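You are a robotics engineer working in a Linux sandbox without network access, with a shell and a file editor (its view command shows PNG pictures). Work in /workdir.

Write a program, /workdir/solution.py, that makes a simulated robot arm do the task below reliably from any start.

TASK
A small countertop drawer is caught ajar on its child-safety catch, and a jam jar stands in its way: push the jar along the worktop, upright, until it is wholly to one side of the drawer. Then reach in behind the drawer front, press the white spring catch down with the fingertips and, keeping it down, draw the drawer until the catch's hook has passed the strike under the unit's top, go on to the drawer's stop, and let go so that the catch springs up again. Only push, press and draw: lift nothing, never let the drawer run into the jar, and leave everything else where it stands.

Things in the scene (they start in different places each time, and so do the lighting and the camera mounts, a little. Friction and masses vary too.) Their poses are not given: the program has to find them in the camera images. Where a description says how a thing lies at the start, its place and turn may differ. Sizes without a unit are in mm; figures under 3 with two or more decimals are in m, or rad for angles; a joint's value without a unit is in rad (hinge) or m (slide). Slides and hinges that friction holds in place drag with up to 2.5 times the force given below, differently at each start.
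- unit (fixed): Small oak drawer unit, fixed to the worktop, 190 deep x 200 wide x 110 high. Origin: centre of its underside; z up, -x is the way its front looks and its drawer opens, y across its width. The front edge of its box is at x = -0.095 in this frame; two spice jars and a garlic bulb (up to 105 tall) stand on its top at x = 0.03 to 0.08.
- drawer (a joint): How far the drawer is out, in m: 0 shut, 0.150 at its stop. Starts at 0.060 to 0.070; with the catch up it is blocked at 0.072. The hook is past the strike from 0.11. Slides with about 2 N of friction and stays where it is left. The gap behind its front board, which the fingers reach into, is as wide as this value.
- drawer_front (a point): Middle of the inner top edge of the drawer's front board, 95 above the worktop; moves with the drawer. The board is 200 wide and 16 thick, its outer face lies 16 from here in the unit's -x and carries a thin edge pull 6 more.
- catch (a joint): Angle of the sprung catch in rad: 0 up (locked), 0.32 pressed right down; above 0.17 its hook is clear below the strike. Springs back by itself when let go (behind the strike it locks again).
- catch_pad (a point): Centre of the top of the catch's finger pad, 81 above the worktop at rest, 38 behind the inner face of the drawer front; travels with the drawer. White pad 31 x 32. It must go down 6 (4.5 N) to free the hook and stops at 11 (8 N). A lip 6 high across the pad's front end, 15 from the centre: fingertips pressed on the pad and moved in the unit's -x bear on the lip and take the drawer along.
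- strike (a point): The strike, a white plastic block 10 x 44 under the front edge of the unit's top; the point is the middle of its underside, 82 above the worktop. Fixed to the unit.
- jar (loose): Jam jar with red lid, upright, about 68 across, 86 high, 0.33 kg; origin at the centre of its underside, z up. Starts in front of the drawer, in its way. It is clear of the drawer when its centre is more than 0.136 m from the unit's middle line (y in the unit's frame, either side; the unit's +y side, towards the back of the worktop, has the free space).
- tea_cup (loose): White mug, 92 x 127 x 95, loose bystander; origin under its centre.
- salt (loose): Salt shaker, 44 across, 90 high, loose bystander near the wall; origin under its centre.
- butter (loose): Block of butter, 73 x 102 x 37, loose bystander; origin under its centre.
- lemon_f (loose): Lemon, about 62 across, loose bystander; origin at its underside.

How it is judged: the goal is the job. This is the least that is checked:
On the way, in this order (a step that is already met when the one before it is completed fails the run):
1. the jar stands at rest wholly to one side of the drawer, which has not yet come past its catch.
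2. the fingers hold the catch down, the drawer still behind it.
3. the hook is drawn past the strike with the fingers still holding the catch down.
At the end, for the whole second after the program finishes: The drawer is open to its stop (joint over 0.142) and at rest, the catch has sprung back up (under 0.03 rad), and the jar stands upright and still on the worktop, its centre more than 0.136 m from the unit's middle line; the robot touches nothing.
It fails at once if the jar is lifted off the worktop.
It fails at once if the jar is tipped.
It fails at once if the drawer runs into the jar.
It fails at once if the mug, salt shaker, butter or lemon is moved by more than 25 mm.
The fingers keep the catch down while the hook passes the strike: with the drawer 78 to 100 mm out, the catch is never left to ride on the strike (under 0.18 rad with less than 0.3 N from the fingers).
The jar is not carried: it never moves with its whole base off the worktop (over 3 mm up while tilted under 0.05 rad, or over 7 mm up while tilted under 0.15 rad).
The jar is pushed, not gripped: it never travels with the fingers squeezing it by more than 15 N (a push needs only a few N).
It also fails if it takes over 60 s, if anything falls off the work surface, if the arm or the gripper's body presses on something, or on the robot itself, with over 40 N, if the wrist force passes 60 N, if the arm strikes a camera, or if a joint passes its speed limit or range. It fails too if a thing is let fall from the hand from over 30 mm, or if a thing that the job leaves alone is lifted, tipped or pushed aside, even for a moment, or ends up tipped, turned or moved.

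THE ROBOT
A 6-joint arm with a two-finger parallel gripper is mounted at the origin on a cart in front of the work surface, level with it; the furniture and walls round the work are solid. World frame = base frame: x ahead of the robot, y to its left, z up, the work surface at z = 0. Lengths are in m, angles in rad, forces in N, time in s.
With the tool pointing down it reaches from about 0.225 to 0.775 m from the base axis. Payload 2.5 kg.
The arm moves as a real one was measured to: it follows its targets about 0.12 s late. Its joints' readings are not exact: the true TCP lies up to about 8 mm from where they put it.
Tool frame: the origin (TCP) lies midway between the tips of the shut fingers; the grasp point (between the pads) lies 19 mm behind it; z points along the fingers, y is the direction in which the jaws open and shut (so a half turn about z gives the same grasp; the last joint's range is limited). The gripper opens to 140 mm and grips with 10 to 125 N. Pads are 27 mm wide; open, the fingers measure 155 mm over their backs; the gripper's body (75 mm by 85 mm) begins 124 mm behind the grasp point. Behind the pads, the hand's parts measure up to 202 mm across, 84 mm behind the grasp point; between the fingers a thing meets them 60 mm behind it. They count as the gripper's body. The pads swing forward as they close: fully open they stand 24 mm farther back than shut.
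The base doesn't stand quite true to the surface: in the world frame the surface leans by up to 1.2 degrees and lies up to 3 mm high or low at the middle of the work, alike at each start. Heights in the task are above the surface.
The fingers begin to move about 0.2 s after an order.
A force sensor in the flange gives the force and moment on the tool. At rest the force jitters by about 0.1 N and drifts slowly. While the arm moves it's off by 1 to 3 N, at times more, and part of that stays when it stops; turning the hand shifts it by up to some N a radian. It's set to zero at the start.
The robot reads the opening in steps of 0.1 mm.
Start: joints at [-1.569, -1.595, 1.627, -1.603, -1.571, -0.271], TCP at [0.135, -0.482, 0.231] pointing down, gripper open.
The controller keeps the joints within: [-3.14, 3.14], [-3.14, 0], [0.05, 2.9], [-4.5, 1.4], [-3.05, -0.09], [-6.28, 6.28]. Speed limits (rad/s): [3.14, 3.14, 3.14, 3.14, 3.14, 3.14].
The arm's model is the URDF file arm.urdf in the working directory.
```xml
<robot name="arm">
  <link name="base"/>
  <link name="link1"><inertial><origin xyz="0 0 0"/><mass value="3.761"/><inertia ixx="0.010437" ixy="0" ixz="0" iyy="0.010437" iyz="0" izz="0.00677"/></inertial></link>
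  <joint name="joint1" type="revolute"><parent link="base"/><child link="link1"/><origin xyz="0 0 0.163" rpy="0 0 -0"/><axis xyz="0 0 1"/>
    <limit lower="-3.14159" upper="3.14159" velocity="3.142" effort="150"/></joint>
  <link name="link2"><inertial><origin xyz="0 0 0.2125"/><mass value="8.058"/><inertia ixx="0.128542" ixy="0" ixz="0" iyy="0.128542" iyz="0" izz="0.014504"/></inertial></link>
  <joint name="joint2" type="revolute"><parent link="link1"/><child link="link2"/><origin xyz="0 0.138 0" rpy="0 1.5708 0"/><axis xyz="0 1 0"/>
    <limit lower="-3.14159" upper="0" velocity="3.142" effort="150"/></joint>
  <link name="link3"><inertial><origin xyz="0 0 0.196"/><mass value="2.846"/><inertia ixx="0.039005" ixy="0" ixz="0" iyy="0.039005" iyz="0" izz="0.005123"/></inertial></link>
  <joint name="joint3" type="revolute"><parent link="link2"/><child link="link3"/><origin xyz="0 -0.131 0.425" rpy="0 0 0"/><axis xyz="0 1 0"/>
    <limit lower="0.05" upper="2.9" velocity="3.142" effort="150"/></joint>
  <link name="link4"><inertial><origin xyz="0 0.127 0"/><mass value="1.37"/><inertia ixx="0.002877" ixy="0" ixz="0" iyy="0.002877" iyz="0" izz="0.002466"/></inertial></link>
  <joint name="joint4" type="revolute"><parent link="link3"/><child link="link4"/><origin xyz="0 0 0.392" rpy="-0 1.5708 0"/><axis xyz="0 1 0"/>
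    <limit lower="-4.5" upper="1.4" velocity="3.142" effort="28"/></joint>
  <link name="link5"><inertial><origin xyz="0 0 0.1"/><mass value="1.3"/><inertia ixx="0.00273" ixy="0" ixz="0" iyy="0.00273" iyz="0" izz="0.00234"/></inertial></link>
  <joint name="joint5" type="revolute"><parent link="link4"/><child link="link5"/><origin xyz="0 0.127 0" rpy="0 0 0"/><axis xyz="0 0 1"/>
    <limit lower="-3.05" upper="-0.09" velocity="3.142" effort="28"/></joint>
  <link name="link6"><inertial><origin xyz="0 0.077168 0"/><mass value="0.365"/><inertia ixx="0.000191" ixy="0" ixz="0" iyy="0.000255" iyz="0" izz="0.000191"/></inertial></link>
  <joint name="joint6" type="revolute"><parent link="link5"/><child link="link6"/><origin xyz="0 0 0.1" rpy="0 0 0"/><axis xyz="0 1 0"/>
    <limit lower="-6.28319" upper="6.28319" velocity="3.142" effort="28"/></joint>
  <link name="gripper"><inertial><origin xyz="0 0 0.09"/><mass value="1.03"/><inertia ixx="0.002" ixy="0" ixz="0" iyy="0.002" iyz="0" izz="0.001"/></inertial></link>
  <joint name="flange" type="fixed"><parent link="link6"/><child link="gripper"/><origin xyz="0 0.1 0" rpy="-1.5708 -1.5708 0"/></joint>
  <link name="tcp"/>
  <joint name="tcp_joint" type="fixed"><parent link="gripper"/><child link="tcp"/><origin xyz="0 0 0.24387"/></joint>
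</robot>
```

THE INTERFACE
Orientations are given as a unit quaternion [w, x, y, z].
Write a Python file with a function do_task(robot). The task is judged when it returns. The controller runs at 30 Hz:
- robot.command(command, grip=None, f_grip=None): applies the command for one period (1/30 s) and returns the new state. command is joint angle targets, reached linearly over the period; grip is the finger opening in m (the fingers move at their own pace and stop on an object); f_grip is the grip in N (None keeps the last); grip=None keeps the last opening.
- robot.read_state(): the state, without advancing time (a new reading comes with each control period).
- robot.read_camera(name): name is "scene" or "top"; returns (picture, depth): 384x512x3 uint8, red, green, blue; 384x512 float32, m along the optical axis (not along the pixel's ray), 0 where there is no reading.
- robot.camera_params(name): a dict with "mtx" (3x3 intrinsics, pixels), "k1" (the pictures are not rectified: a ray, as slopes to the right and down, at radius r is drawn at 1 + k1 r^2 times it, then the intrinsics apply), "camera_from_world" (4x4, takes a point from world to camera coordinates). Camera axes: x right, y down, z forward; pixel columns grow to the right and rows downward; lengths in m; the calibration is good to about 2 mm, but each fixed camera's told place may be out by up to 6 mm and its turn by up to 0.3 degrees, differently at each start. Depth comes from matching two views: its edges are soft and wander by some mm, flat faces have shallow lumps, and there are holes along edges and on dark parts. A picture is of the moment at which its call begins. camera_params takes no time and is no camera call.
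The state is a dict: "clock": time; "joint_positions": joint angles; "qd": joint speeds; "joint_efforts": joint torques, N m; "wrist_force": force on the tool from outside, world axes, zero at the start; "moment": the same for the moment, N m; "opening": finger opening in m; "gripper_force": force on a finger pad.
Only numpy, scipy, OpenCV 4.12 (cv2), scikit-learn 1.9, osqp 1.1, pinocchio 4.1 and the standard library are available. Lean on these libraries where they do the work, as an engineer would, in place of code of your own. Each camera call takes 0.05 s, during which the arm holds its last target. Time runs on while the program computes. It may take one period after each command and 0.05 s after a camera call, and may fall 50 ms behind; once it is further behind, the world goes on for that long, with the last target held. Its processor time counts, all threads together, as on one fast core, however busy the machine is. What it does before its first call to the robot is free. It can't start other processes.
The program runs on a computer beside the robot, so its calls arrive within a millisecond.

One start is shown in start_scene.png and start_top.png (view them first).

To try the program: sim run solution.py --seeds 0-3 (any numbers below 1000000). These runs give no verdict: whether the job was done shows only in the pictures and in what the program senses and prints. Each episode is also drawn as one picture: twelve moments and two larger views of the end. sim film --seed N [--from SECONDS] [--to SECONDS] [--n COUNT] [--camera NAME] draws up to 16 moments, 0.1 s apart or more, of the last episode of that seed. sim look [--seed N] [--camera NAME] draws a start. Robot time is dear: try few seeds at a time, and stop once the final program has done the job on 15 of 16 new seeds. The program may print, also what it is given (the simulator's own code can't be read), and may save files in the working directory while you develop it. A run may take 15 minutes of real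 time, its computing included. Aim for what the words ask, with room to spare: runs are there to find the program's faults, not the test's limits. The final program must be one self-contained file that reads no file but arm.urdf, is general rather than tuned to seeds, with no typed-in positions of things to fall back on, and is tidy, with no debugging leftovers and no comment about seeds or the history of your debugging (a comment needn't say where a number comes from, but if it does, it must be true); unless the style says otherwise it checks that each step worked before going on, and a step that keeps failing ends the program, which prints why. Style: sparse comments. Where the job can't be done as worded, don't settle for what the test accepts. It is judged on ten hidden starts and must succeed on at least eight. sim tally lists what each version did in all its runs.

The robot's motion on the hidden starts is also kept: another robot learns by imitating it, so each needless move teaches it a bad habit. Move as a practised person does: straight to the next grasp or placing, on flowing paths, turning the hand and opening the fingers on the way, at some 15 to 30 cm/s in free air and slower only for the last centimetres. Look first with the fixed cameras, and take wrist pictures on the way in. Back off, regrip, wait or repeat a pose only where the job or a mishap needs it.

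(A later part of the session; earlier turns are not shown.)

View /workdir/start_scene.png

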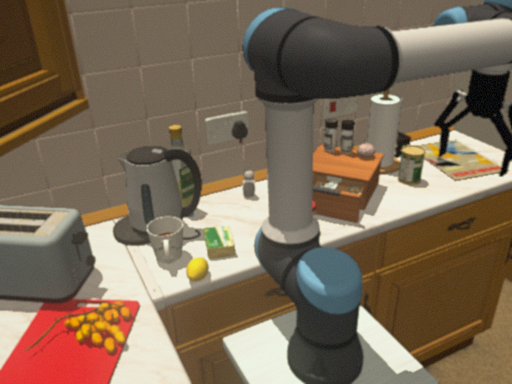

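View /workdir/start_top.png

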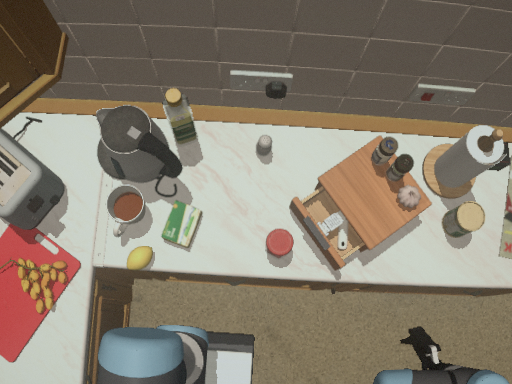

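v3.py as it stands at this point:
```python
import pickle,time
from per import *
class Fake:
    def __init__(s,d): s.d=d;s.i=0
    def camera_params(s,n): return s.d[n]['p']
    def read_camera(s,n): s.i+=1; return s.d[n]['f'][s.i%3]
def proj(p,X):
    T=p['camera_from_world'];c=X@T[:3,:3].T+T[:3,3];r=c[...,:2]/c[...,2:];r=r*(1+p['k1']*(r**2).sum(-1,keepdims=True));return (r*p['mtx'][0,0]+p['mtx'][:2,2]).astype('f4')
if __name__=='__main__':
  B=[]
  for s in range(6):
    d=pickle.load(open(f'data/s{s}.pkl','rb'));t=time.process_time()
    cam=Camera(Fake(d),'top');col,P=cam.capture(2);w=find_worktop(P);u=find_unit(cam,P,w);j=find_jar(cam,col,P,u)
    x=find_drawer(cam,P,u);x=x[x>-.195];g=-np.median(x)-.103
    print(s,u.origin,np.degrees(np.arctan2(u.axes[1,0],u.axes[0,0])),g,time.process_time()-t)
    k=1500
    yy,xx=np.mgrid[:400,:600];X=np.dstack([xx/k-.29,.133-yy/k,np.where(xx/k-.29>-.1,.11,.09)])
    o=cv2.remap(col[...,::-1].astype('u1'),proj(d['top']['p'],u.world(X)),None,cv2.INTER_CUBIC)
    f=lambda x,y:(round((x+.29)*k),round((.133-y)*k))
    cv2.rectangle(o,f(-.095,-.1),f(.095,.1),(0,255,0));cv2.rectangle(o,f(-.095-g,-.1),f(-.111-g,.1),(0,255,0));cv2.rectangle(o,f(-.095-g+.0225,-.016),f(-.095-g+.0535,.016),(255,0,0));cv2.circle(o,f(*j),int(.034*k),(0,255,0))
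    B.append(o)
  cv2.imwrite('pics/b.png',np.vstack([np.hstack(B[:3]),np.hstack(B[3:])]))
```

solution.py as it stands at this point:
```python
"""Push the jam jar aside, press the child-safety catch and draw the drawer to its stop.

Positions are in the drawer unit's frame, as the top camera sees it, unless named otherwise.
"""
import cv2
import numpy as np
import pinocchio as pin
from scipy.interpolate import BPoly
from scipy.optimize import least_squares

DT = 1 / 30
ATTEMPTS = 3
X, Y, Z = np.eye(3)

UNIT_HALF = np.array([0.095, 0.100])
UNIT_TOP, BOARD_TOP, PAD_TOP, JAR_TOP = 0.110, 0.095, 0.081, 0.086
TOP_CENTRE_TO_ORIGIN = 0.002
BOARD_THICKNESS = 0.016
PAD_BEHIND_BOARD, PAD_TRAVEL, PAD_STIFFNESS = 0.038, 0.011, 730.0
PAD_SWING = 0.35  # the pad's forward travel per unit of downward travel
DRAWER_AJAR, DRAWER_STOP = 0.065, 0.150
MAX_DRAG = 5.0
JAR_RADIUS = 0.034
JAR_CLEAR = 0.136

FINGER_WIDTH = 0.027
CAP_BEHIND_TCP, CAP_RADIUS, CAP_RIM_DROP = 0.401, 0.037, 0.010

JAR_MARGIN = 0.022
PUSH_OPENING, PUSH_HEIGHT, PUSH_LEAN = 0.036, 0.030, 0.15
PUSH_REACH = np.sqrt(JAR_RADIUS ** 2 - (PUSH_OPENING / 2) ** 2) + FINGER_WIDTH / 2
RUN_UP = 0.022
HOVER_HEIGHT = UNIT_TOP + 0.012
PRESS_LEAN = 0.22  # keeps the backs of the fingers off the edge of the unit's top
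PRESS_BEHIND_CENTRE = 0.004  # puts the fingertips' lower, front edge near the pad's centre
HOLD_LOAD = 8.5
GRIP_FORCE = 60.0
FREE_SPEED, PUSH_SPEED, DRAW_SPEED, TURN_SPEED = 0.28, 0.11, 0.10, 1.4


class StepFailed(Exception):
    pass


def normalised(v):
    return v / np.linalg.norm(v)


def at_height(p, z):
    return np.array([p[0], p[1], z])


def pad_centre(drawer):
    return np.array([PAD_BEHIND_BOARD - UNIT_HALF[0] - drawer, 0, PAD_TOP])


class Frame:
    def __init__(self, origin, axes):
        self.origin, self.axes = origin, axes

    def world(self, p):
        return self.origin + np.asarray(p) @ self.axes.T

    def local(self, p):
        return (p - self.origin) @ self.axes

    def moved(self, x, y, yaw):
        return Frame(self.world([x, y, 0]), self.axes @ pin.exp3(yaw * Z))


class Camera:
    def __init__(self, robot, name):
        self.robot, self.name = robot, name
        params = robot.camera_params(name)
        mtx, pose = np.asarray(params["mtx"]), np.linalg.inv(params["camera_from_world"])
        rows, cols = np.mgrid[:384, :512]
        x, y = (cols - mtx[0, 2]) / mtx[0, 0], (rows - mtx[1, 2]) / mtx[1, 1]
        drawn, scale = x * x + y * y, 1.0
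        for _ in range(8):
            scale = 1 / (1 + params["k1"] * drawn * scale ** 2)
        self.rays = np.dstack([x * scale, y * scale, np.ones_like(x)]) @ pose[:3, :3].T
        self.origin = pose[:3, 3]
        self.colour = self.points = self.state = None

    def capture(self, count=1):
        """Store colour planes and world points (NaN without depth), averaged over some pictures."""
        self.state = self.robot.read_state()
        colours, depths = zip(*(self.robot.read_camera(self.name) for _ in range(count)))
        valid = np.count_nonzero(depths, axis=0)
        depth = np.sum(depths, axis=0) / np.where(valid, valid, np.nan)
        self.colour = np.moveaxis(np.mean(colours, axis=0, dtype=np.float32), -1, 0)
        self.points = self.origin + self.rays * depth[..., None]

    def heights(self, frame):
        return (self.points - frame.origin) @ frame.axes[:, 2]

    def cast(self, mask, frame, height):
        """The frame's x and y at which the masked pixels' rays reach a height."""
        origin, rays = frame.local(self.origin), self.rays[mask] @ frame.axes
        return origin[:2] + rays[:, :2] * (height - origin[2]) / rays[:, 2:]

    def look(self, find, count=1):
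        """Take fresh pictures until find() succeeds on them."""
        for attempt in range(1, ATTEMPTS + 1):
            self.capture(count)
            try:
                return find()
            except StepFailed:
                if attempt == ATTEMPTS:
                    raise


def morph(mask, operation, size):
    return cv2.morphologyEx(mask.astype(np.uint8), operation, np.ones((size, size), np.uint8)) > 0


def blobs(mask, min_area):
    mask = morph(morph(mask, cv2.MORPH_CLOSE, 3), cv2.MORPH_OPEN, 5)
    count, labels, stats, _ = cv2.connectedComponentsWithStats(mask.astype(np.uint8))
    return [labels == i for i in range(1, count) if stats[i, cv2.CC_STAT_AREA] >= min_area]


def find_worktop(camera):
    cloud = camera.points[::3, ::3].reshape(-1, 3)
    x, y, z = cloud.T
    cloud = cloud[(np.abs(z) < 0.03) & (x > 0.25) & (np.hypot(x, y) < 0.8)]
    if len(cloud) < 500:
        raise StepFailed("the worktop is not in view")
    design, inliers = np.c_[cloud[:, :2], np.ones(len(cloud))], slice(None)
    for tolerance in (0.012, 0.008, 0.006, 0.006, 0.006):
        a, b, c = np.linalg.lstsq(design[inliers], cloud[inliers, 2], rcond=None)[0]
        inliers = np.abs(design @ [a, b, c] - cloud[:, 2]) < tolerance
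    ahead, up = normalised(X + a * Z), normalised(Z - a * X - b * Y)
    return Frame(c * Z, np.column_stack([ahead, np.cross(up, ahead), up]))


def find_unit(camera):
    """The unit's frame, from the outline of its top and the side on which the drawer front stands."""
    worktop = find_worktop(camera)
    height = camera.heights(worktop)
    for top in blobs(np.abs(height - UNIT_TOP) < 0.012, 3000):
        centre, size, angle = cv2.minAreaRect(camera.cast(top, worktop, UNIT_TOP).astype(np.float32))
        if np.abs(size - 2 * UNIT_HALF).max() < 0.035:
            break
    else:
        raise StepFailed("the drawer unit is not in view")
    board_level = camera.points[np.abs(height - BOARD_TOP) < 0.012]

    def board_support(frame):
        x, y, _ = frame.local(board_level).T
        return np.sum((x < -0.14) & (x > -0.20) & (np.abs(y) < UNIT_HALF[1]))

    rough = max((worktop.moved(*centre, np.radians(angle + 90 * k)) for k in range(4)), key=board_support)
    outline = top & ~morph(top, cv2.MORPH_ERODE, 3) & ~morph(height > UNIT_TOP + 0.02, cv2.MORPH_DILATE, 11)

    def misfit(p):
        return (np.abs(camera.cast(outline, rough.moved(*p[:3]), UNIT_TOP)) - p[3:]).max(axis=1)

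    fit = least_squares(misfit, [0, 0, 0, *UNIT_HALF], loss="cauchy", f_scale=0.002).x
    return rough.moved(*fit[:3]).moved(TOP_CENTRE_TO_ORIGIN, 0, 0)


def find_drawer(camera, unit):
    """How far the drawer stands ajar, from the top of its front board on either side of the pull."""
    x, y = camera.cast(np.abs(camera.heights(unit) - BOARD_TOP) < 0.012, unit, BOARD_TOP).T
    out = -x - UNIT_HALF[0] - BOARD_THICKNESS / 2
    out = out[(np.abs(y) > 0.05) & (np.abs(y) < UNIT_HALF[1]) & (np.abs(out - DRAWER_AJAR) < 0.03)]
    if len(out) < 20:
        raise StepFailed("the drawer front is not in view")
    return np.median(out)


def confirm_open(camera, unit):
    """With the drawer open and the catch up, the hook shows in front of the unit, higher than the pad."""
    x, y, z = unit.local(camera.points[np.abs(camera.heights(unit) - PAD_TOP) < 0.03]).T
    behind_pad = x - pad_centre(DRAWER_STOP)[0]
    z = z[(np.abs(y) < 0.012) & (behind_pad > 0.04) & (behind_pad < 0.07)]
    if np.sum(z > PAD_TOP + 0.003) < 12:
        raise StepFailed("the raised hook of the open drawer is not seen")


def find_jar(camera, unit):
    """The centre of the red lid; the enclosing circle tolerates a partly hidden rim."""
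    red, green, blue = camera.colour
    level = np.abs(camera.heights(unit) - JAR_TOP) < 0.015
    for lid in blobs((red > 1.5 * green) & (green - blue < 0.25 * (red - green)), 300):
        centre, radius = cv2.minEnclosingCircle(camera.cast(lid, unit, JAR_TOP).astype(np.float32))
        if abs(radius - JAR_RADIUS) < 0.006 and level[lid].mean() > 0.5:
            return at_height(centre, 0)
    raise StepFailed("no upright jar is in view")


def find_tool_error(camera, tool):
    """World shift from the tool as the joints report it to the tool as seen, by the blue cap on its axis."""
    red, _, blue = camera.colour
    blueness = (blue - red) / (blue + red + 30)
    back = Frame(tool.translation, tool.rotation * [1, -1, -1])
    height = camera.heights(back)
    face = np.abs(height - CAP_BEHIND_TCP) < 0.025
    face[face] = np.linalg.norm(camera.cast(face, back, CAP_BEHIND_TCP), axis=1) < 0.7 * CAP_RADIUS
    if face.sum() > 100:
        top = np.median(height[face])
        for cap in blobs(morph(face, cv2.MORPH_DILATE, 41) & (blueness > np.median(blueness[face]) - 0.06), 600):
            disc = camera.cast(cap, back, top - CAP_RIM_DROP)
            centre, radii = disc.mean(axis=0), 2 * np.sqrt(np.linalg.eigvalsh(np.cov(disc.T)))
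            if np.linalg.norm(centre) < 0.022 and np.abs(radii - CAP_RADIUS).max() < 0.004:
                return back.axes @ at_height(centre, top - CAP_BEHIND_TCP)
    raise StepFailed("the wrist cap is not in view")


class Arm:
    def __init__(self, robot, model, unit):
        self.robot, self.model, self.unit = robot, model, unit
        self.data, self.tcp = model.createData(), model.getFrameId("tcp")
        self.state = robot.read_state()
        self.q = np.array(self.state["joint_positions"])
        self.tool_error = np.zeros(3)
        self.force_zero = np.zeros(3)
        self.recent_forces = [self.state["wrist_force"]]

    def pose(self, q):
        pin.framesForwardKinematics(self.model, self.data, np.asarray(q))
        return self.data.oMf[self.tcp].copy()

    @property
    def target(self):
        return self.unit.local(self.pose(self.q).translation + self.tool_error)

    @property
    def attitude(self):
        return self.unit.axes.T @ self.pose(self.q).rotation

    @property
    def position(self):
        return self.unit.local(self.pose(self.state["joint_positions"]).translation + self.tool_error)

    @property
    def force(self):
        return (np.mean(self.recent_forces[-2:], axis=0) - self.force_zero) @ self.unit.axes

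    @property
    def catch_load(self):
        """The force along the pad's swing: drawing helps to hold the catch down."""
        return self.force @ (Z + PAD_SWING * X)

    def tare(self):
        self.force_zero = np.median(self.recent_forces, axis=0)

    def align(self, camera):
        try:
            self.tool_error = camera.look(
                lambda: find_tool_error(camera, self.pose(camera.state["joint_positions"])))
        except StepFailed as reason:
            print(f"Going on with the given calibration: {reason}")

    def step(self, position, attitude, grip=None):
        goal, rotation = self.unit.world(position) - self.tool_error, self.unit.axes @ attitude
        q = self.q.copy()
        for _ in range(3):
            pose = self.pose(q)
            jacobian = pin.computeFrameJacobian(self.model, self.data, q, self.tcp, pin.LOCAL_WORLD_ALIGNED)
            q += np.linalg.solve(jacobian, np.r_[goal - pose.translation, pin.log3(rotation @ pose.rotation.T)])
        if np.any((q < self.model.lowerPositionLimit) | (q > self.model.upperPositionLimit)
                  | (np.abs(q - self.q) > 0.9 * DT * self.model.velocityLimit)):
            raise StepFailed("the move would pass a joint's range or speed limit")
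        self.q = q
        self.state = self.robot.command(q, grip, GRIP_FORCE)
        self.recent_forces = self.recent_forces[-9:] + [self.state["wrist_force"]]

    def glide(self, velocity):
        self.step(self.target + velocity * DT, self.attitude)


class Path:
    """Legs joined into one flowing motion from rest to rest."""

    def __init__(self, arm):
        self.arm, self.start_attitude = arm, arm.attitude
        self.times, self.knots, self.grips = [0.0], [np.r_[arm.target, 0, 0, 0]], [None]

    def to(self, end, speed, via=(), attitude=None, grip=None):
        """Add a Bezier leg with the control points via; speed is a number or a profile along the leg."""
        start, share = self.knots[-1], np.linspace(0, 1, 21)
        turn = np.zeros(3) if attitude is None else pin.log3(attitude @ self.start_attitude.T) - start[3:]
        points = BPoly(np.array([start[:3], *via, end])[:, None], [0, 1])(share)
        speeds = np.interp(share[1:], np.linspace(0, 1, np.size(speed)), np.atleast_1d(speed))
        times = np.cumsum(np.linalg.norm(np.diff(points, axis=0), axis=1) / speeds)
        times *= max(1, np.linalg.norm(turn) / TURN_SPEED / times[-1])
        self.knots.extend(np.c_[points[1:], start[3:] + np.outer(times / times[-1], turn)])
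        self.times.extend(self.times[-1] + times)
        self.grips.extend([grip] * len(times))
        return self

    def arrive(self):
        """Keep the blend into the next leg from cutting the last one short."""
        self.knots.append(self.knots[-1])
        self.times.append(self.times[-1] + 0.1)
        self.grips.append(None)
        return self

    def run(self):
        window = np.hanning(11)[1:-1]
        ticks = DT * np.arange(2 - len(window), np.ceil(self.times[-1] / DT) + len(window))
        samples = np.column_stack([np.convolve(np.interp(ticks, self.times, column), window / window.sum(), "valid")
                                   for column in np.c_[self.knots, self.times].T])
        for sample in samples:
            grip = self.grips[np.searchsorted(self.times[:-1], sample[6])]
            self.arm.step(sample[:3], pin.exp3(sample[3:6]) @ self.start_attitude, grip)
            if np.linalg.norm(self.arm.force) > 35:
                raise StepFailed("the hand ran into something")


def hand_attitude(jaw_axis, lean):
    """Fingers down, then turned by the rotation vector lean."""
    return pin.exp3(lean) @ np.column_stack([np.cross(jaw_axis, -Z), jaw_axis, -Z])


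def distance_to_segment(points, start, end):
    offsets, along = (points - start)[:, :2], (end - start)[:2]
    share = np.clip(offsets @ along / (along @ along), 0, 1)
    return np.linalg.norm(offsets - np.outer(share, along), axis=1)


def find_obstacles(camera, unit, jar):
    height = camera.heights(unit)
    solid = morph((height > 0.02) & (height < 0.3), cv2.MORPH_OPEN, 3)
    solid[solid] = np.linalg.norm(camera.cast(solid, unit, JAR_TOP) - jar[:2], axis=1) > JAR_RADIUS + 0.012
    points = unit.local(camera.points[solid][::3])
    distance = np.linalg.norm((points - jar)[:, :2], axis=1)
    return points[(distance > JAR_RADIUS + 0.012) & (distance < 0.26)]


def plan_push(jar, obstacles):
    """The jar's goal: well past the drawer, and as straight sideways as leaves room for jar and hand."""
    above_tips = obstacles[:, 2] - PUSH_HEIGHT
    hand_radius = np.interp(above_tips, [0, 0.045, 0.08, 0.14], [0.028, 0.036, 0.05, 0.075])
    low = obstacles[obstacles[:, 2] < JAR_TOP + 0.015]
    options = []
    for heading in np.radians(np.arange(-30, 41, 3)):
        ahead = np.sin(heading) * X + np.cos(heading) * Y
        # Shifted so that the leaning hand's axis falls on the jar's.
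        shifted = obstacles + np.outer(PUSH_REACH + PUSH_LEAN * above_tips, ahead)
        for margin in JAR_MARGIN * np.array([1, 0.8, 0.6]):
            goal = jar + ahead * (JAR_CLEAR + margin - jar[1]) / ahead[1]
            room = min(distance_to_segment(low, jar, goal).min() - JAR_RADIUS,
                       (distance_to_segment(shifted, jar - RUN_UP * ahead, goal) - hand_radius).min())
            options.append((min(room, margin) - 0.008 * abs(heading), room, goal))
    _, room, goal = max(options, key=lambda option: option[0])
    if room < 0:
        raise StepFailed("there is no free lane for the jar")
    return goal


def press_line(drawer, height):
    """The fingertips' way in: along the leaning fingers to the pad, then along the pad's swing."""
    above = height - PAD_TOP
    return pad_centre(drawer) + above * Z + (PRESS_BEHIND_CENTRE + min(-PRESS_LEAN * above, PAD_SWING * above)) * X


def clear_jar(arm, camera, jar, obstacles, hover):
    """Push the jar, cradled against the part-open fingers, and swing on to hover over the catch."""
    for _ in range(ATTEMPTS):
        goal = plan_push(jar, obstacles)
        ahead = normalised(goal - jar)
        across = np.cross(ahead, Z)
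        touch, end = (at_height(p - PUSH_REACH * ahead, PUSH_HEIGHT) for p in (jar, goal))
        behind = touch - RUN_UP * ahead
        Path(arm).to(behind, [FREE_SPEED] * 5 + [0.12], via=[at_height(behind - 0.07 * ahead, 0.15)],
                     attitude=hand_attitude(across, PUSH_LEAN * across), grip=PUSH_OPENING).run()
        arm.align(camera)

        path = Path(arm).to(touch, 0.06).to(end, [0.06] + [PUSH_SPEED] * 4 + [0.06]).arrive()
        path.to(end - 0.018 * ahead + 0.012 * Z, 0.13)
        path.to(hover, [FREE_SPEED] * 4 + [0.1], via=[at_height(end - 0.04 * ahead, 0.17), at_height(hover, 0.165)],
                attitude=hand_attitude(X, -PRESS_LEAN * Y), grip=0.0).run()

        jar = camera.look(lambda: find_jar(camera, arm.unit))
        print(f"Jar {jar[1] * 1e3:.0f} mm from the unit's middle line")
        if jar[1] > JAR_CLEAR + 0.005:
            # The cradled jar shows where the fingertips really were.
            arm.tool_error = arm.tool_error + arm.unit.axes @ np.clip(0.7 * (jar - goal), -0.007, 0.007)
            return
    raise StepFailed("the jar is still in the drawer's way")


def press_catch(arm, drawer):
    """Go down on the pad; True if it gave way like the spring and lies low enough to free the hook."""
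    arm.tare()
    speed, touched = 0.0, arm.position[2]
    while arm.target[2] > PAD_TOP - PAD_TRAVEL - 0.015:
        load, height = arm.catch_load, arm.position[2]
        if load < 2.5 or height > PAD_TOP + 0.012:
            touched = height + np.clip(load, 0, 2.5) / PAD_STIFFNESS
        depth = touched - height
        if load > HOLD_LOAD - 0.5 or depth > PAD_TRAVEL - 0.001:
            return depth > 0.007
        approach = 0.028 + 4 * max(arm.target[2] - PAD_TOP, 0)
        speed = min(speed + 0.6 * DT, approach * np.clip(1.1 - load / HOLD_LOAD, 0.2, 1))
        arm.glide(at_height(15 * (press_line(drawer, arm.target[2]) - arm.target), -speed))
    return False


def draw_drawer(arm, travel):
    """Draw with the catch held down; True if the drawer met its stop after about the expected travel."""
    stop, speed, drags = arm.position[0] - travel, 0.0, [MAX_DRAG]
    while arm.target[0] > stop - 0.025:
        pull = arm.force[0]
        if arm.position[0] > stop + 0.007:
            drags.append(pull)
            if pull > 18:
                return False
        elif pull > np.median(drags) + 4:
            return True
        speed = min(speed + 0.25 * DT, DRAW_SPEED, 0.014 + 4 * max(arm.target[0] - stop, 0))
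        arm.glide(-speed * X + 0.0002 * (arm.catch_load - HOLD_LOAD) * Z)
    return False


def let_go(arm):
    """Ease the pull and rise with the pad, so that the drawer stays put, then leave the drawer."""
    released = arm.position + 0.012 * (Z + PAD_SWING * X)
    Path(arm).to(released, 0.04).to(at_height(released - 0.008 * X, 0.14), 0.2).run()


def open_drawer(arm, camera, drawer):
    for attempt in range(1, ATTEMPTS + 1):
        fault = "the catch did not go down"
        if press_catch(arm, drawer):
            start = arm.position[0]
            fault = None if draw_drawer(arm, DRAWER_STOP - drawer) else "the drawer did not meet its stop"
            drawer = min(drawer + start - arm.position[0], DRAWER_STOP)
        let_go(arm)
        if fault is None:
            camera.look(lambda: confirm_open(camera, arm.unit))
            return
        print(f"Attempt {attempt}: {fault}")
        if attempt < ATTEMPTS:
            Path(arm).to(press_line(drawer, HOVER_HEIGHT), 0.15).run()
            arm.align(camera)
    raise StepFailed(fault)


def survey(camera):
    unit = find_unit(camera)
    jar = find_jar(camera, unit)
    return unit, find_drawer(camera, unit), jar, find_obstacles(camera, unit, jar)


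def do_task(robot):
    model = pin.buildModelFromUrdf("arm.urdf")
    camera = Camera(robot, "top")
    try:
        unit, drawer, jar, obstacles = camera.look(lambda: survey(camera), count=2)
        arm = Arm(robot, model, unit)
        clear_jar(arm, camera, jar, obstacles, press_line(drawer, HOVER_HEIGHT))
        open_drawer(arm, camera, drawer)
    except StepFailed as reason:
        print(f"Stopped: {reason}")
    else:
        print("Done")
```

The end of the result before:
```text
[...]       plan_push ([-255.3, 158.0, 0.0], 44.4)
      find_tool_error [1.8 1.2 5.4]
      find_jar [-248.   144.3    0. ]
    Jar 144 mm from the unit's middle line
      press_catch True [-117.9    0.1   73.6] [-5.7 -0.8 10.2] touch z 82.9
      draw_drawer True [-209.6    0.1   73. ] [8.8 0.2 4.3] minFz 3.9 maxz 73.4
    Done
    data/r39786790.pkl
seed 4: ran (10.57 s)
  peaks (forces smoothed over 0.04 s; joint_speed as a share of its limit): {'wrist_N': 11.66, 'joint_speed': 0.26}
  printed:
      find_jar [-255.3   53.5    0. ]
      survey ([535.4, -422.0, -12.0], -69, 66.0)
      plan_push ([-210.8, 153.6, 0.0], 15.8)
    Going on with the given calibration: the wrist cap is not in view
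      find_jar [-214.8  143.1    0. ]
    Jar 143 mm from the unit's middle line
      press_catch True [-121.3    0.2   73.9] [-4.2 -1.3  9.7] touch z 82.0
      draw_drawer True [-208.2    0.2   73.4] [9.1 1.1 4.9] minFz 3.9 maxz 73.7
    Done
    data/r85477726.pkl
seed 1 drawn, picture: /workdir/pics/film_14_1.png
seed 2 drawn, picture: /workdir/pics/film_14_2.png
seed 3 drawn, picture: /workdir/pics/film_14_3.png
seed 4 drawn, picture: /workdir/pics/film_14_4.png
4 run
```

```bash
cd /workdir; cat > v8.py <<'E'
import pickle,sys
import solution as S
from solution import *
from v3 import proj
np.set_printoptions(suppress=True,precision=2,linewidth=200)
model=pin.buildModelFromUrdf('arm.urdf')
class F:
    def camera_params(s,n):return R['p'][n]
    def read_state(s):return c.state
B=[]
for f in sys.argv[1:]:
    R=pickle.load(open(f'data/r{f}.pkl','rb'));u=Frame(*R['u']);c=Camera(F(),'top');row=[]
    for sh in R['sh'][1:2]+R['sh'][-2:]:
        c.colour,c.points,c.state=sh;a=Arm(F(),model,u);T=a.pose(a.q);o=[]
        back=Frame(T.translation,T.rotation*[1,-1,-1]);v=back.local(c.origin);v=back.axes@at_height(v[:2]/(v[2]-.4),0)@u.axes
        for S.CAP_RIM_DROP in(.01,.025):
            try:o.append(find_tool_error(c,T)@u.axes*1e3)
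            except StepFailed:o.append(None)
        print(f,v[:2],*o)
        p=proj(R['p']['top'],back.world([0,0,.4])).astype(int);im=c.colour[:,p[1]-32:p[1]+32,p[0]-32:p[0]+32];b=(im[2]-im[0])/(im[2]+im[0]+30)
        row+=[np.moveaxis(im[::-1],0,-1).astype('u1'),cv2.applyColorMap(np.clip((b-np.median(b[25:40,25:40])+.2)*850,0,255).astype('u1'),cv2.COLORMAP_TURBO)]
    B.append(np.hstack(row))
cv2.imwrite('pics/b.png',cv2.resize(np.vstack(B),None,fx=4,fy=4,interpolation=0))
E
python v8.py 39394714 54260020 39786790 85477726
```

View /workdir/pics/b.png

```text
39394714 [0.04 0.07] [-6.12  1.79  3.12] [-6.82  0.73  2.93]
39394714 [ 0.09 -0.14] [-5.17 -4.05  3.69] None
39394714 [ 0.2  -0.16] None None
54260020 [-0.01  0.05] [0.26 4.35 6.55] [0.4  3.68 6.45]
54260020 [ 0.13 -0.24] None None
54260020 [ 0.24 -0.26] None None
39786790 [-0.12  0.15] [1.79 1.15 5.37] [ 3.54 -1.02  5.04]
39786790 [ 0.04 -0.11] [ 3.66 -5.08  5.82] [ 3.12 -3.49  5.7 ]
39786790 [ 0.15 -0.13] None None
85477726 [-0.02  0.03] None None
85477726 [ 0.02 -0.18] None None
85477726 [ 0.12 -0.2 ] None None
```

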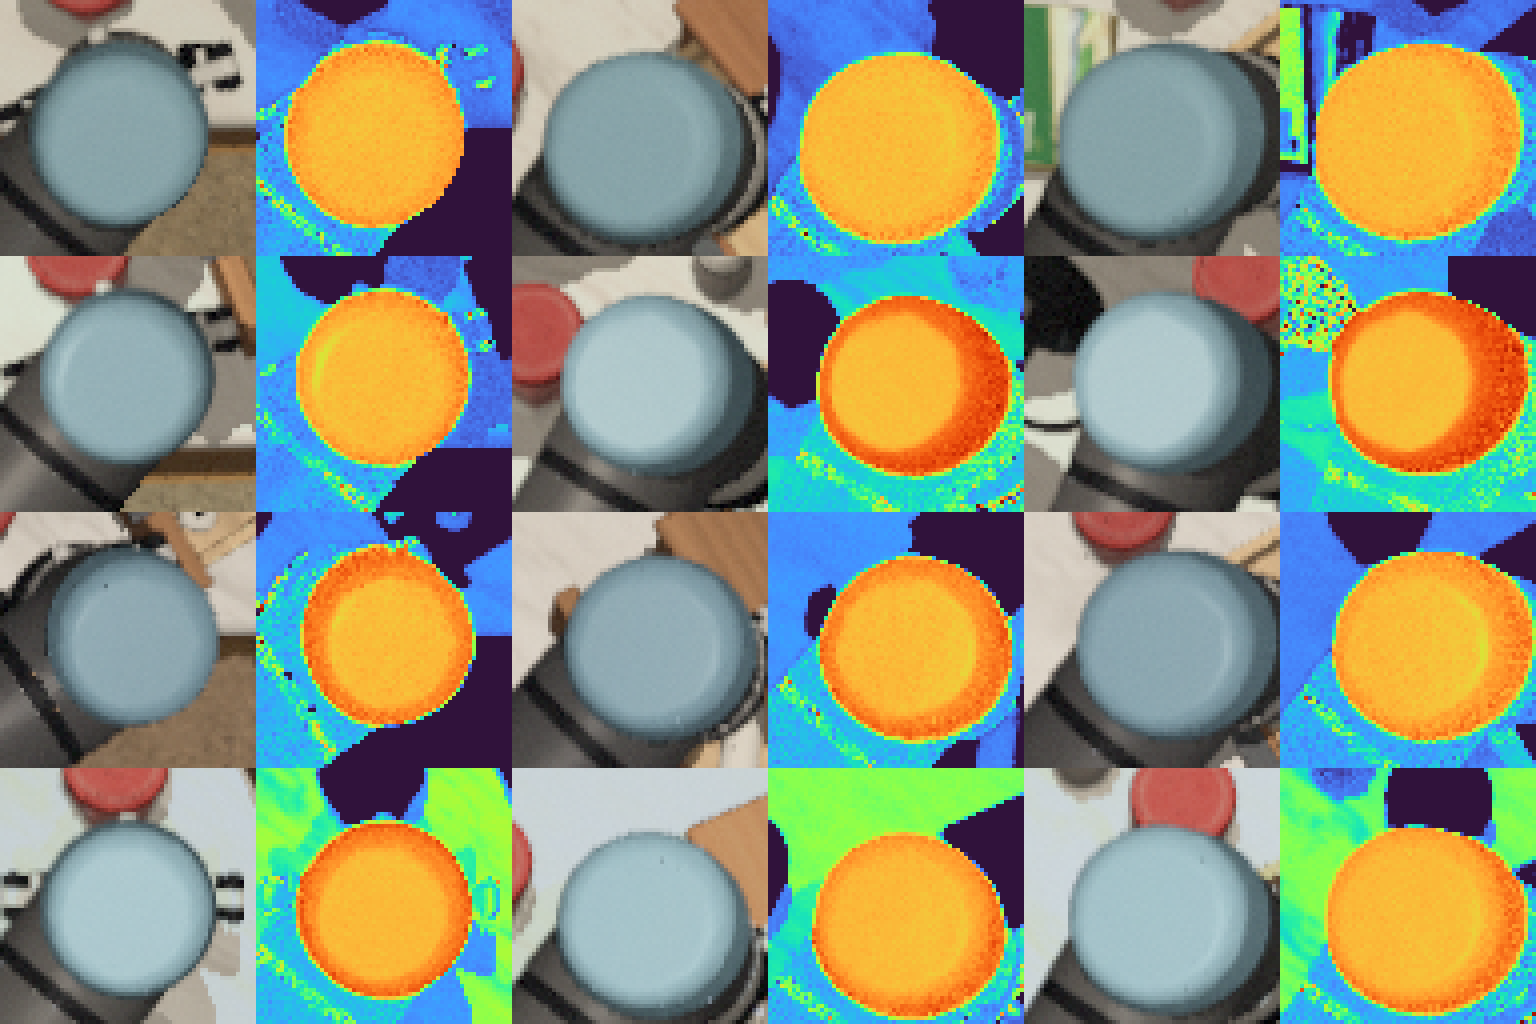

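```bash
cd /workdir; python - <<'E'
s=open('solution.py').read()
def rep(a,b):
    global s
    assert s.count(a)==1,a
    s=s.replace(a,b)
rep("0.401, 0.037, 0.010","0.401, 0.038, 0.022")
rep("""    red, _, blue = camera.colour
    blueness = (blue - red) / (blue + red + 30)
""","""    red, green, blue = camera.colour
    blueness = (green + blue - 2 * red) / (green + blue + 2 * red + 60)
""")
rep("blueness[face]) - 0.06","blueness[face]) - 0.03")
rep("PUSH_REACH = np.sqrt(JAR_RADIUS ** 2 - (PUSH_OPENING / 2) ** 2) + FINGER_WIDTH / 2\nRUN_UP = 0.022","PUSH_REACH = 0.035  # from the TCP to the centre of the cradled jar\nRUN_UP = 0.025")
rep("FINGER_WIDTH = 0.027\n","")
rep("""        let_go(arm)
        if fault""","""        else:
            # Stopped high up is on the unit's edge; stopped lower down is on the lip.
            arm.correct(0.005 * X if arm.position[2] > BOARD_TOP else -0.004 * X)
        let_go(arm)
        if fault""")
rep("""0.15).run()
            arm.align(camera)
""","""0.15).run()
""")
rep("arm.tool_error = arm.tool_error + arm.unit.axes @ np.clip(0.7 * (jar - goal), -0.007, 0.007)","arm.correct(np.clip(0.7 * (jar - goal), -0.007, 0.007))")
rep("    def step(self,","""    def correct(self, shift):
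        self.tool_error = self.tool_error + self.unit.axes @ shift

    def step(self,""")
open('solution.py','w').write(s)
E
python v8.py 39394714 54260020 39786790 85477726 | awk 'NR%3==1'; sh mkdbg.sh; sim run dbg.py --seeds 20,23,27,28
```

```text
39394714 [0.04 0.07] [-6.06  1.83  3.05] [-6.77  0.77  2.86]
54260020 [-0.01  0.05] [0.28 4.37 6.53] [0.43 3.69 6.43]
39786790 [-0.12  0.15] [1.76 1.05 5.35] [ 3.51 -1.13  5.03]
85477726 [-0.02  0.03] [-3.09 -3.87 -2.28] [-2.9  -4.32 -2.32]
seed 20: ran (11.17 s)
  peaks (forces smoothed over 0.04 s; joint_speed as a share of its limit): {'wrist_N': 11.97, 'joint_speed': 0.3}
  printed:
      find_jar [-262.3  -12.6    0. ]
      survey ([560.0, -426.1, -2.1], -61, 66.6)
      plan_push ([-262.3, 158.0, 0.0], 48.2)
      find_tool_error [ 3.7 -5.6  7.2]
      find_jar [-259.7  158.4    0. ]
    Jar 158 mm from the unit's middle line
      press_catch True [-122.4    0.1   72. ] [-4.7 -1.2 10.4] touch z 79.6
      draw_drawer True [-210.2    0.    71.7] [10.4 -0.1  3.6] minFz 3.6 maxz 71.7
    Done
    data/r18025952.pkl
seed 23: ran (10.97 s)
  peaks (forces smoothed over 0.04 s; joint_speed as a share of its limit): {'wrist_N': 10.62, 'joint_speed': 0.26}
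  printed:
      find_jar [-247.7   -1.3    0. ]
      survey ([515.7, -422.6, -1.6], -69, 66.8)
      plan_push ([-247.7, 158.0, 0.0], 31.8)
      find_tool_error [ 1.8 -1.3  6.4]
      find_jar [-242.4  153.7    0. ]
    Jar 154 mm from the unit's middle line
      press_catch True [-123.     0.    70.8] [-3.3 -2.   9.6] touch z 79.8
      draw_drawer True [-209.    -0.    70.3] [ 9.  -0.6  4.3] minFz 4.3 maxz 70.6
    Done
    data/r74800096.pkl
seed 27: ran (10.97 s)
  peaks (forces smoothed over 0.04 s; joint_speed as a share of its limit): {'wrist_N': 13.07, 'joint_speed': 0.27}
  printed:
      find_jar [-250.3  -20.9    0. ]
      survey ([552.4, -393.6, -4.8], -65, 69.8)
      plan_push ([-259.6, 158.0, 0.0], 32.3)
      find_tool_error [1.5 3.  4.7]
      find_jar [-258.1  156.     0. ]
    Jar 156 mm from the unit's middle line
      press_catch True [-125.9    0.1   71.3] [-5.8 -1.6 10.4] touch z 80.7
      draw_drawer True [-208.2   -0.1   71.3] [ 9.5 -1.5  4.8] minFz 4.8 maxz 71.3
    Done
    data/r90886063.pkl
seed 28: ran (10.93 s)
  peaks (forces smoothed over 0.04 s; joint_speed as a share of its limit): {'wrist_N': 14.05, 'joint_speed': 0.24}
  printed:
      find_jar [-256.9   50.2    0. ]
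      survey ([570.4, -363.2, 0.7], -72, 61.6)
      plan_push ([-298.3, 158.0, 0.0], 20.7)
      find_tool_error [-7.3 -0.7  7.5]
      find_jar [-294.1  152.5    0. ]
    Jar 153 mm from the unit's middle line
      press_catch True [-117.4    0.    71.7] [-3.4 -3.   9.2] touch z 79.6
      draw_drawer True [-209.2   -0.5   70.6] [ 8.3 -4.4  4.3] minFz 4.3 maxz 71.4
    Done
    data/r67354817.pkl
seed 20 drawn, picture: /workdir/pics/film_18_20.png
seed 23 drawn, picture: /workdir/pics/film_18_23.png
seed 27 drawn, picture: /workdir/pics/film_18_27.png
seed 28 drawn, picture: /workdir/pics/film_18_28.png
4 run
```

View /workdir/pics/film_18_28.png

```bash
cd /workdir; sim tally; python -c "
import pickle,numpy as np
np.set_printoptions(suppress=True,precision=1,linewidth=200,threshold=99999)
L=pickle.load(open('data/r67354817.pkl','rb'))['log'];v=np.r_[0,np.linalg.norm(np.diff(L[:,5:8],axis=0),axis=1)/np.diff(L[:,0])];print(np.c_[L[:,[0,1,5,6,7,8,9,10,11,12]],v][::3])"
```

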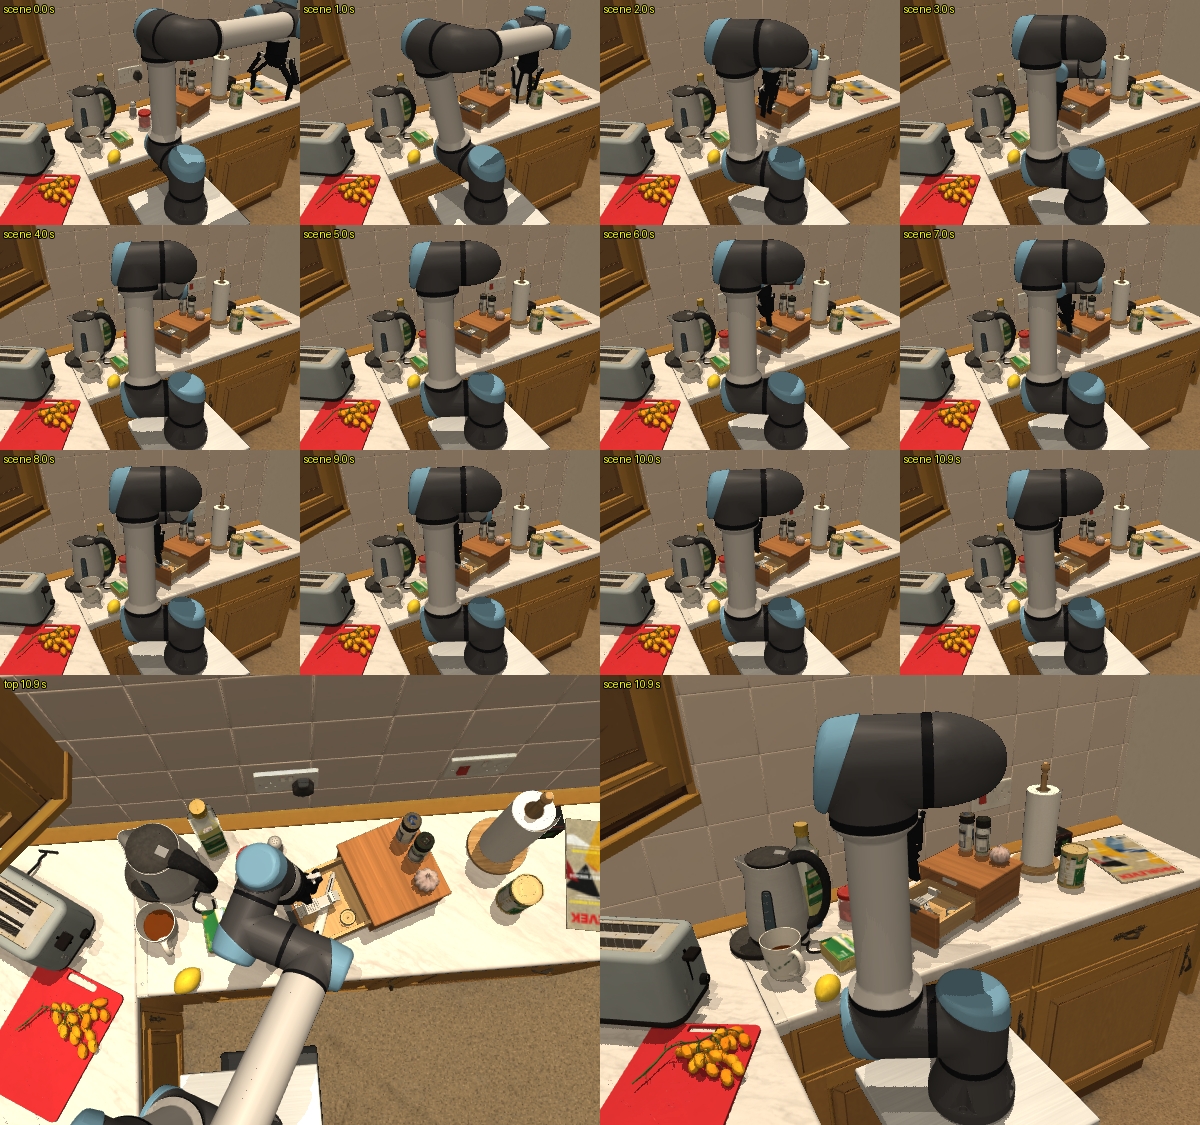

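```text
version 1, grab.py: 6 runs, on seeds 0-5; peak wrist force 0 N, highest fall 0 mm, largest shift of a thing to be left alone 3 mm
version 2, t1.py: 1 runs, on seeds 3; peak wrist force 23 N, highest fall 0 mm, largest shift of a thing to be left alone 89 mm
version 3, dbg.py: 3 runs, on seeds 1-3; peak wrist force 22 N, highest fall 0 mm, largest shift of a thing to be left alone 89 mm
version 4, dbg.py: 4 runs, on seeds 1-4; peak wrist force 12 N, highest fall 0 mm, largest shift of a thing to be left alone 89 mm
version 5, dbg.py: 4 runs, on seeds 20,23,27-28; peak wrist force 14 N, highest fall 0 mm, largest shift of a thing to be left alone 90 mm
The program as it stands hasn't run.
[[   0.1    0.   -26.3 -447.   237.7    0.1   -0.    -0.3  140.     0.     0. ]
 [   0.2    0.   -26.6 -446.4  237.5    0.2   -0.6    0.1  140.     0.    14.8]
 [   0.3    0.   -29.6 -440.1  235.9    1.9   -2.4    1.1  134.1    0.   109.1]
 [   0.4    0.   -37.7 -423.2  231.8    0.1   -1.3    0.1  109.4    0.   226.5]
 [   0.5    0.   -48.8 -400.3  226.3    0.3   -2.    -0.6   84.4    0.   270.1]
 [   0.6    0.   -60.5 -376.1  220.1    0.6   -0.4   -0.7   59.3    0.   278.5]
 [   0.7    0.   -72.4 -351.7  213.5    0.3   -1.3    0.    36.8    0.   280.1]
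 [   0.8    0.   -84.2 -327.3  206.6    0.8    0.6    0.3   36.     0.   280.2]
 [   0.9    0.   -96.  -303.   199.4    0.1    1.     0.9   36.     0.   280. ]
 [   1.     0.  -107.8 -278.7  191.8   -0.1   -0.2    0.8   36.     0.   280. ]
 [   1.1    0.  -119.4 -254.6  183.8   -0.2    0.4    0.3   36.     0.   280. ]
 [   1.2    0.  -131.  -230.5  175.3   -0.5    0.9    0.8   36.     0.   280.1]
 [   1.3    0.  -142.4 -206.7  166.3    0.4   -0.7    0.1   36.     0.   279.9]
 [   1.4    0.  -153.8 -182.9  156.8   -0.4   -0.8   -0.2   36.     0.   279.9]
 [   1.5    0.  -165.  -159.4  146.5   -0.8   -1.6    0.3   36.     0.   280.1]
 [   1.6    0.  -176.  -136.2  135.5   -1.5   -0.3    1.2   36.     0.   280.1]
 [   1.7    0.  -186.7 -113.4  123.5   -1.    -0.1   -0.    36.     0.   280. ]
 [   1.8    0.  -197.1  -91.   110.3   -0.4    0.3    0.9   36.     0.   280. ]
 [   1.9    0.  -207.   -69.4   95.8    0.7   -0.7    0.6   36.     0.   277.7]
 [   2.     0.  -216.1  -49.6   80.2   -0.7    0.5    0.6   36.     0.   261. ]
 [   2.1    0.  -223.5  -33.2   64.9   -1.7    1.     0.7   36.     0.   222. ]
 [   2.2    0.  -229.1  -21.    51.1   -0.7   -0.7    0.5   36.     0.   177.5]
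 [   2.3    0.  -232.7  -12.6   39.9   -1.4    0.2   -0.    36.     0.   128.1]
 [   2.4    0.  -234.7   -8.    32.9   -1.     0.6   -0.6   36.     0.    63.7]
 [   2.6    0.  -242.7   -6.8   37.7   -1.    -0.9    0.7   36.     0.     7.5]
 [   2.7    0.  -242.7   -6.2   37.4   -0.7   -0.3    1.3   36.     0.     9.4]
 [   2.8    0.  -242.8   -3.9   36.7   -0.8   -0.7    0.8   36.     0.    33.3]
 [   2.9    0.  -243.1    0.7   35.3   -1.3   -0.3    0.1   36.     0.    53.2]
 [   3.     0.  -243.5    6.1   33.6   -1.5   -0.9   -0.    36.     0.    58.5]
 [   3.1    0.  -244.    11.9   31.9   -1.3   -1.2    0.2   36.     0.    60.6]
 [   3.2    0.  -245.2   18.    30.6   -0.9   -0.1   -0.2   36.     0.    66. ]
 [   3.3    0.  -247.3   25.1   30.2   -0.5   -1.4    1.2   36.     0.5   80.6]
 [   3.4    0.  -250.4   33.7   30.1   -0.7   -1.1    1.7   36.     0.5   97.1]
 [   3.5    0.  -254.1   43.4   30.1   -0.6   -1.     1.    36.     0.5  106.7]
 [   3.6    0.  -258.    53.6   30.1   -1.1   -1.6    0.6   36.     0.4  109.7]
 [   3.7    0.  -262.    63.8   30.1   -1.    -1.4    1.3   36.     0.4  110. ]
 [   3.8    0.  -265.9   74.1   30.    -0.9   -0.9    0.    36.     0.4  110.2]
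 [   3.9    0.  -269.9   84.3   30.    -1.3   -1.7    0.3   36.     0.4  110. ]
 [   4.     0.  -273.8   94.5   30.    -1.1   -2.     0.7   36.     0.4  108.9]
 [   4.1    0.  -277.5  104.2   30.    -0.7   -1.1    0.3   36.     0.3  100.1]
 [   4.2    0.  -280.8  112.6   30.    -1.3   -0.9    0.7   36.     0.3   85. ]
 [   4.3    0.  -283.4  119.3   30.    -1.    -1.5   -0.1   36.     0.3   64.5]
 [   4.4    0.  -284.9  122.8   30.3   -0.8   -0.4   -0.1   36.     0.2   22.6]
 [   4.5    0.  -284.2  120.8   32.8   -1.7   -0.1   -0.2   36.     0.    56.9]
 [   4.6    0.  -281.4  113.9   40.4   -1.3   -0.5   -1.3   36.     0.   131.3]
 [   4.7    0.  -277.   106.3   56.6   -1.7   -0.1   -1.4   36.     0.   213.1]
 [   4.8    0.  -269.7   98.6   79.3   -1.5    0.2   -0.2   22.     0.   262.8]
 [   4.9    0.  -258.1   88.9  101.7   -2.3    0.5    1.     0.6    0.   273. ]
 [   5.     0.  -242.1   77.   120.4   -3.3    0.1    0.9    0.     0.   274.3]
 [   5.1    0.  -222.8   63.5  134.4   -2.3   -0.     1.5    0.     0.   275.3]
 [   5.2    0.  -201.1   49.1  143.3   -2.1   -0.3    0.5    0.     0.   276. ]
 [   5.3    0.  -178.2   34.4  147.1   -2.4    1.     1.4    0.     0.   274.6]
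 [   5.4    0.  -155.9   20.3  145.4   -1.6   -0.3    1.3    0.     0.   256.2]
 [   5.5    0.  -138.2    9.2  138.7   -0.3    0.4    1.6    0.     0.   199. ]
 [   5.6    0.  -128.4    2.9  129.8   -0.4    0.6    0.5    0.     0.   119.5]
 [   5.7    0.  -124.9    0.6  124.1   -1.6    0.3   -0.3    0.     0.    49.9]
 [   5.8    1.  -121.4   -2.9  121.7    0.    -0.4    0.     0.     0.    23.8]
 [   5.9    1.  -122.4   -0.9  117.8   -0.7   -0.3    0.3    0.     0.    59.8]
 [   6.     1.  -121.6   -0.1  108.7   -0.2   -0.5    0.6    0.     0.   107.6]
 [   6.1    1.  -119.8   -0.    97.9   -0.6   -0.4   -0.7    0.     0.   104. ]
 [   6.2    1.  -117.7   -0.1   89.7   -0.7    0.    -0.2    0.     0.    74.1]
 [   6.3    1.  -116.2   -0.    84.3   -0.9    0.2   -0.8    0.     0.    51. ]
 [   6.4    1.  -115.2   -0.    80.6   -0.7   -0.2   -0.2    0.     0.    33.2]
 [   6.5    1.  -115.5    0.    77.7   -2.3   -1.1    2.9    0.     1.4   28.7]
 [   6.6    1.  -116.2    0.    75.2   -3.6   -1.5    5.2    0.     2.6   25. ]
 [   6.7    1.  -116.8    0.    73.2   -3.7   -2.1    7.2    0.     3.4   19.3]
 [   6.8    1.  -117.4    0.    71.7   -3.4   -3.     9.2    0.     4.1   13.7]
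 [   6.9    2.  -117.9    0.    71.    -2.8   -3.4    9.3   -0.     4.2    6.8]
 [   7.     2.  -119.    -0.    71.     3.7   -2.2    6.3   -0.     3.7   17.8]
 [   7.1    2.  -122.8   -0.1   70.9    4.3   -2.7    6.3   -0.     3.7   46.4]
 [   7.2    2.  -129.1   -0.2   70.9    4.2   -3.3    6.    -0.     3.7   71.8]
 [   7.3    2.  -137.8   -0.3   70.8    4.1   -4.9    5.8   -0.     3.7   92.6]
 [   7.4    2.  -147.5   -0.4   70.7    4.1   -5.8    5.9   -0.     3.8   98.5]
 [   7.5    2.  -157.5   -0.6   70.7    3.9   -7.3    5.9   -0.     3.8   99.8]
 [   7.6    2.  -167.5   -0.7   70.6    3.9   -8.8    6.1   -0.     3.9  100.1]
 [   7.7    2.  -177.5   -0.8   70.5    4.2   -9.6    6.3   -0.     3.9   99.8]
 [   7.8    2.  -186.9   -0.8   70.4    3.4   -9.4    6.6   -0.     4.    88.9]
 [   7.9    2.  -194.1   -0.8   70.4    3.4   -9.3    6.9   -0.     4.    63.5]
 [   8.     2.  -199.    -0.8   70.4    3.7  -10.     6.7   -0.     4.1   41.3]
 [   8.1    2.  -202.2   -0.9   70.4    2.8  -10.2    7.3   -0.     4.4   27.6]
 [   8.2    2.  -204.3   -0.9   70.4    2.9  -10.8    7.5   -0.     4.5   18.1]
 [   8.3    2.  -205.8   -0.9   70.4    3.   -10.5    7.9   -0.     4.6   14.7]
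 [   8.4    2.  -207.2   -1.    70.4    3.1  -10.4    7.7   -0.     4.6   14. ]
 [   8.5    2.  -208.5   -0.9   70.4    5.5   -9.2    6.6   -0.     3.9   11. ]
 [   8.6    3.  -209.6   -0.3   70.7    8.8   -3.7    4.1   -0.     3.8   12.7]
 [   8.7    3.  -210.3   -0.1   71.     9.4   -2.5    3.8   -0.     3.7    4.9]
 [   8.8    3.  -210.1   -0.1   71.8    7.8   -1.8    3.5   -0.     3.3   13.1]
 [   8.9    3.  -209.2   -0.1   74.     5.7   -1.2    3.    -0.     2.4   28.5]
 [   9.     3.  -207.9   -0.1   76.9    2.4    0.4    1.    -0.     1.2   32.7]
 [   9.1    3.  -206.9   -0.4   80.9   -0.6    0.5   -1.1   -0.     0.    48.9]
 [   9.2    3.  -207.    -0.6   90.3    0.2   -0.5   -2.6   -0.     0.   120. ]
 [   9.3    3.  -208.5   -0.5  106.5   -0.3    0.4   -1.2   -0.     0.   179.6]
 [   9.4    3.  -210.6   -0.2  124.2   -0.6   -0.6    0.2   -0.     0.   167.9]
 [   9.5    3.  -212.1   -0.1  135.6    0.1   -0.1   -0.1   -0.     0.    85.5]]
```

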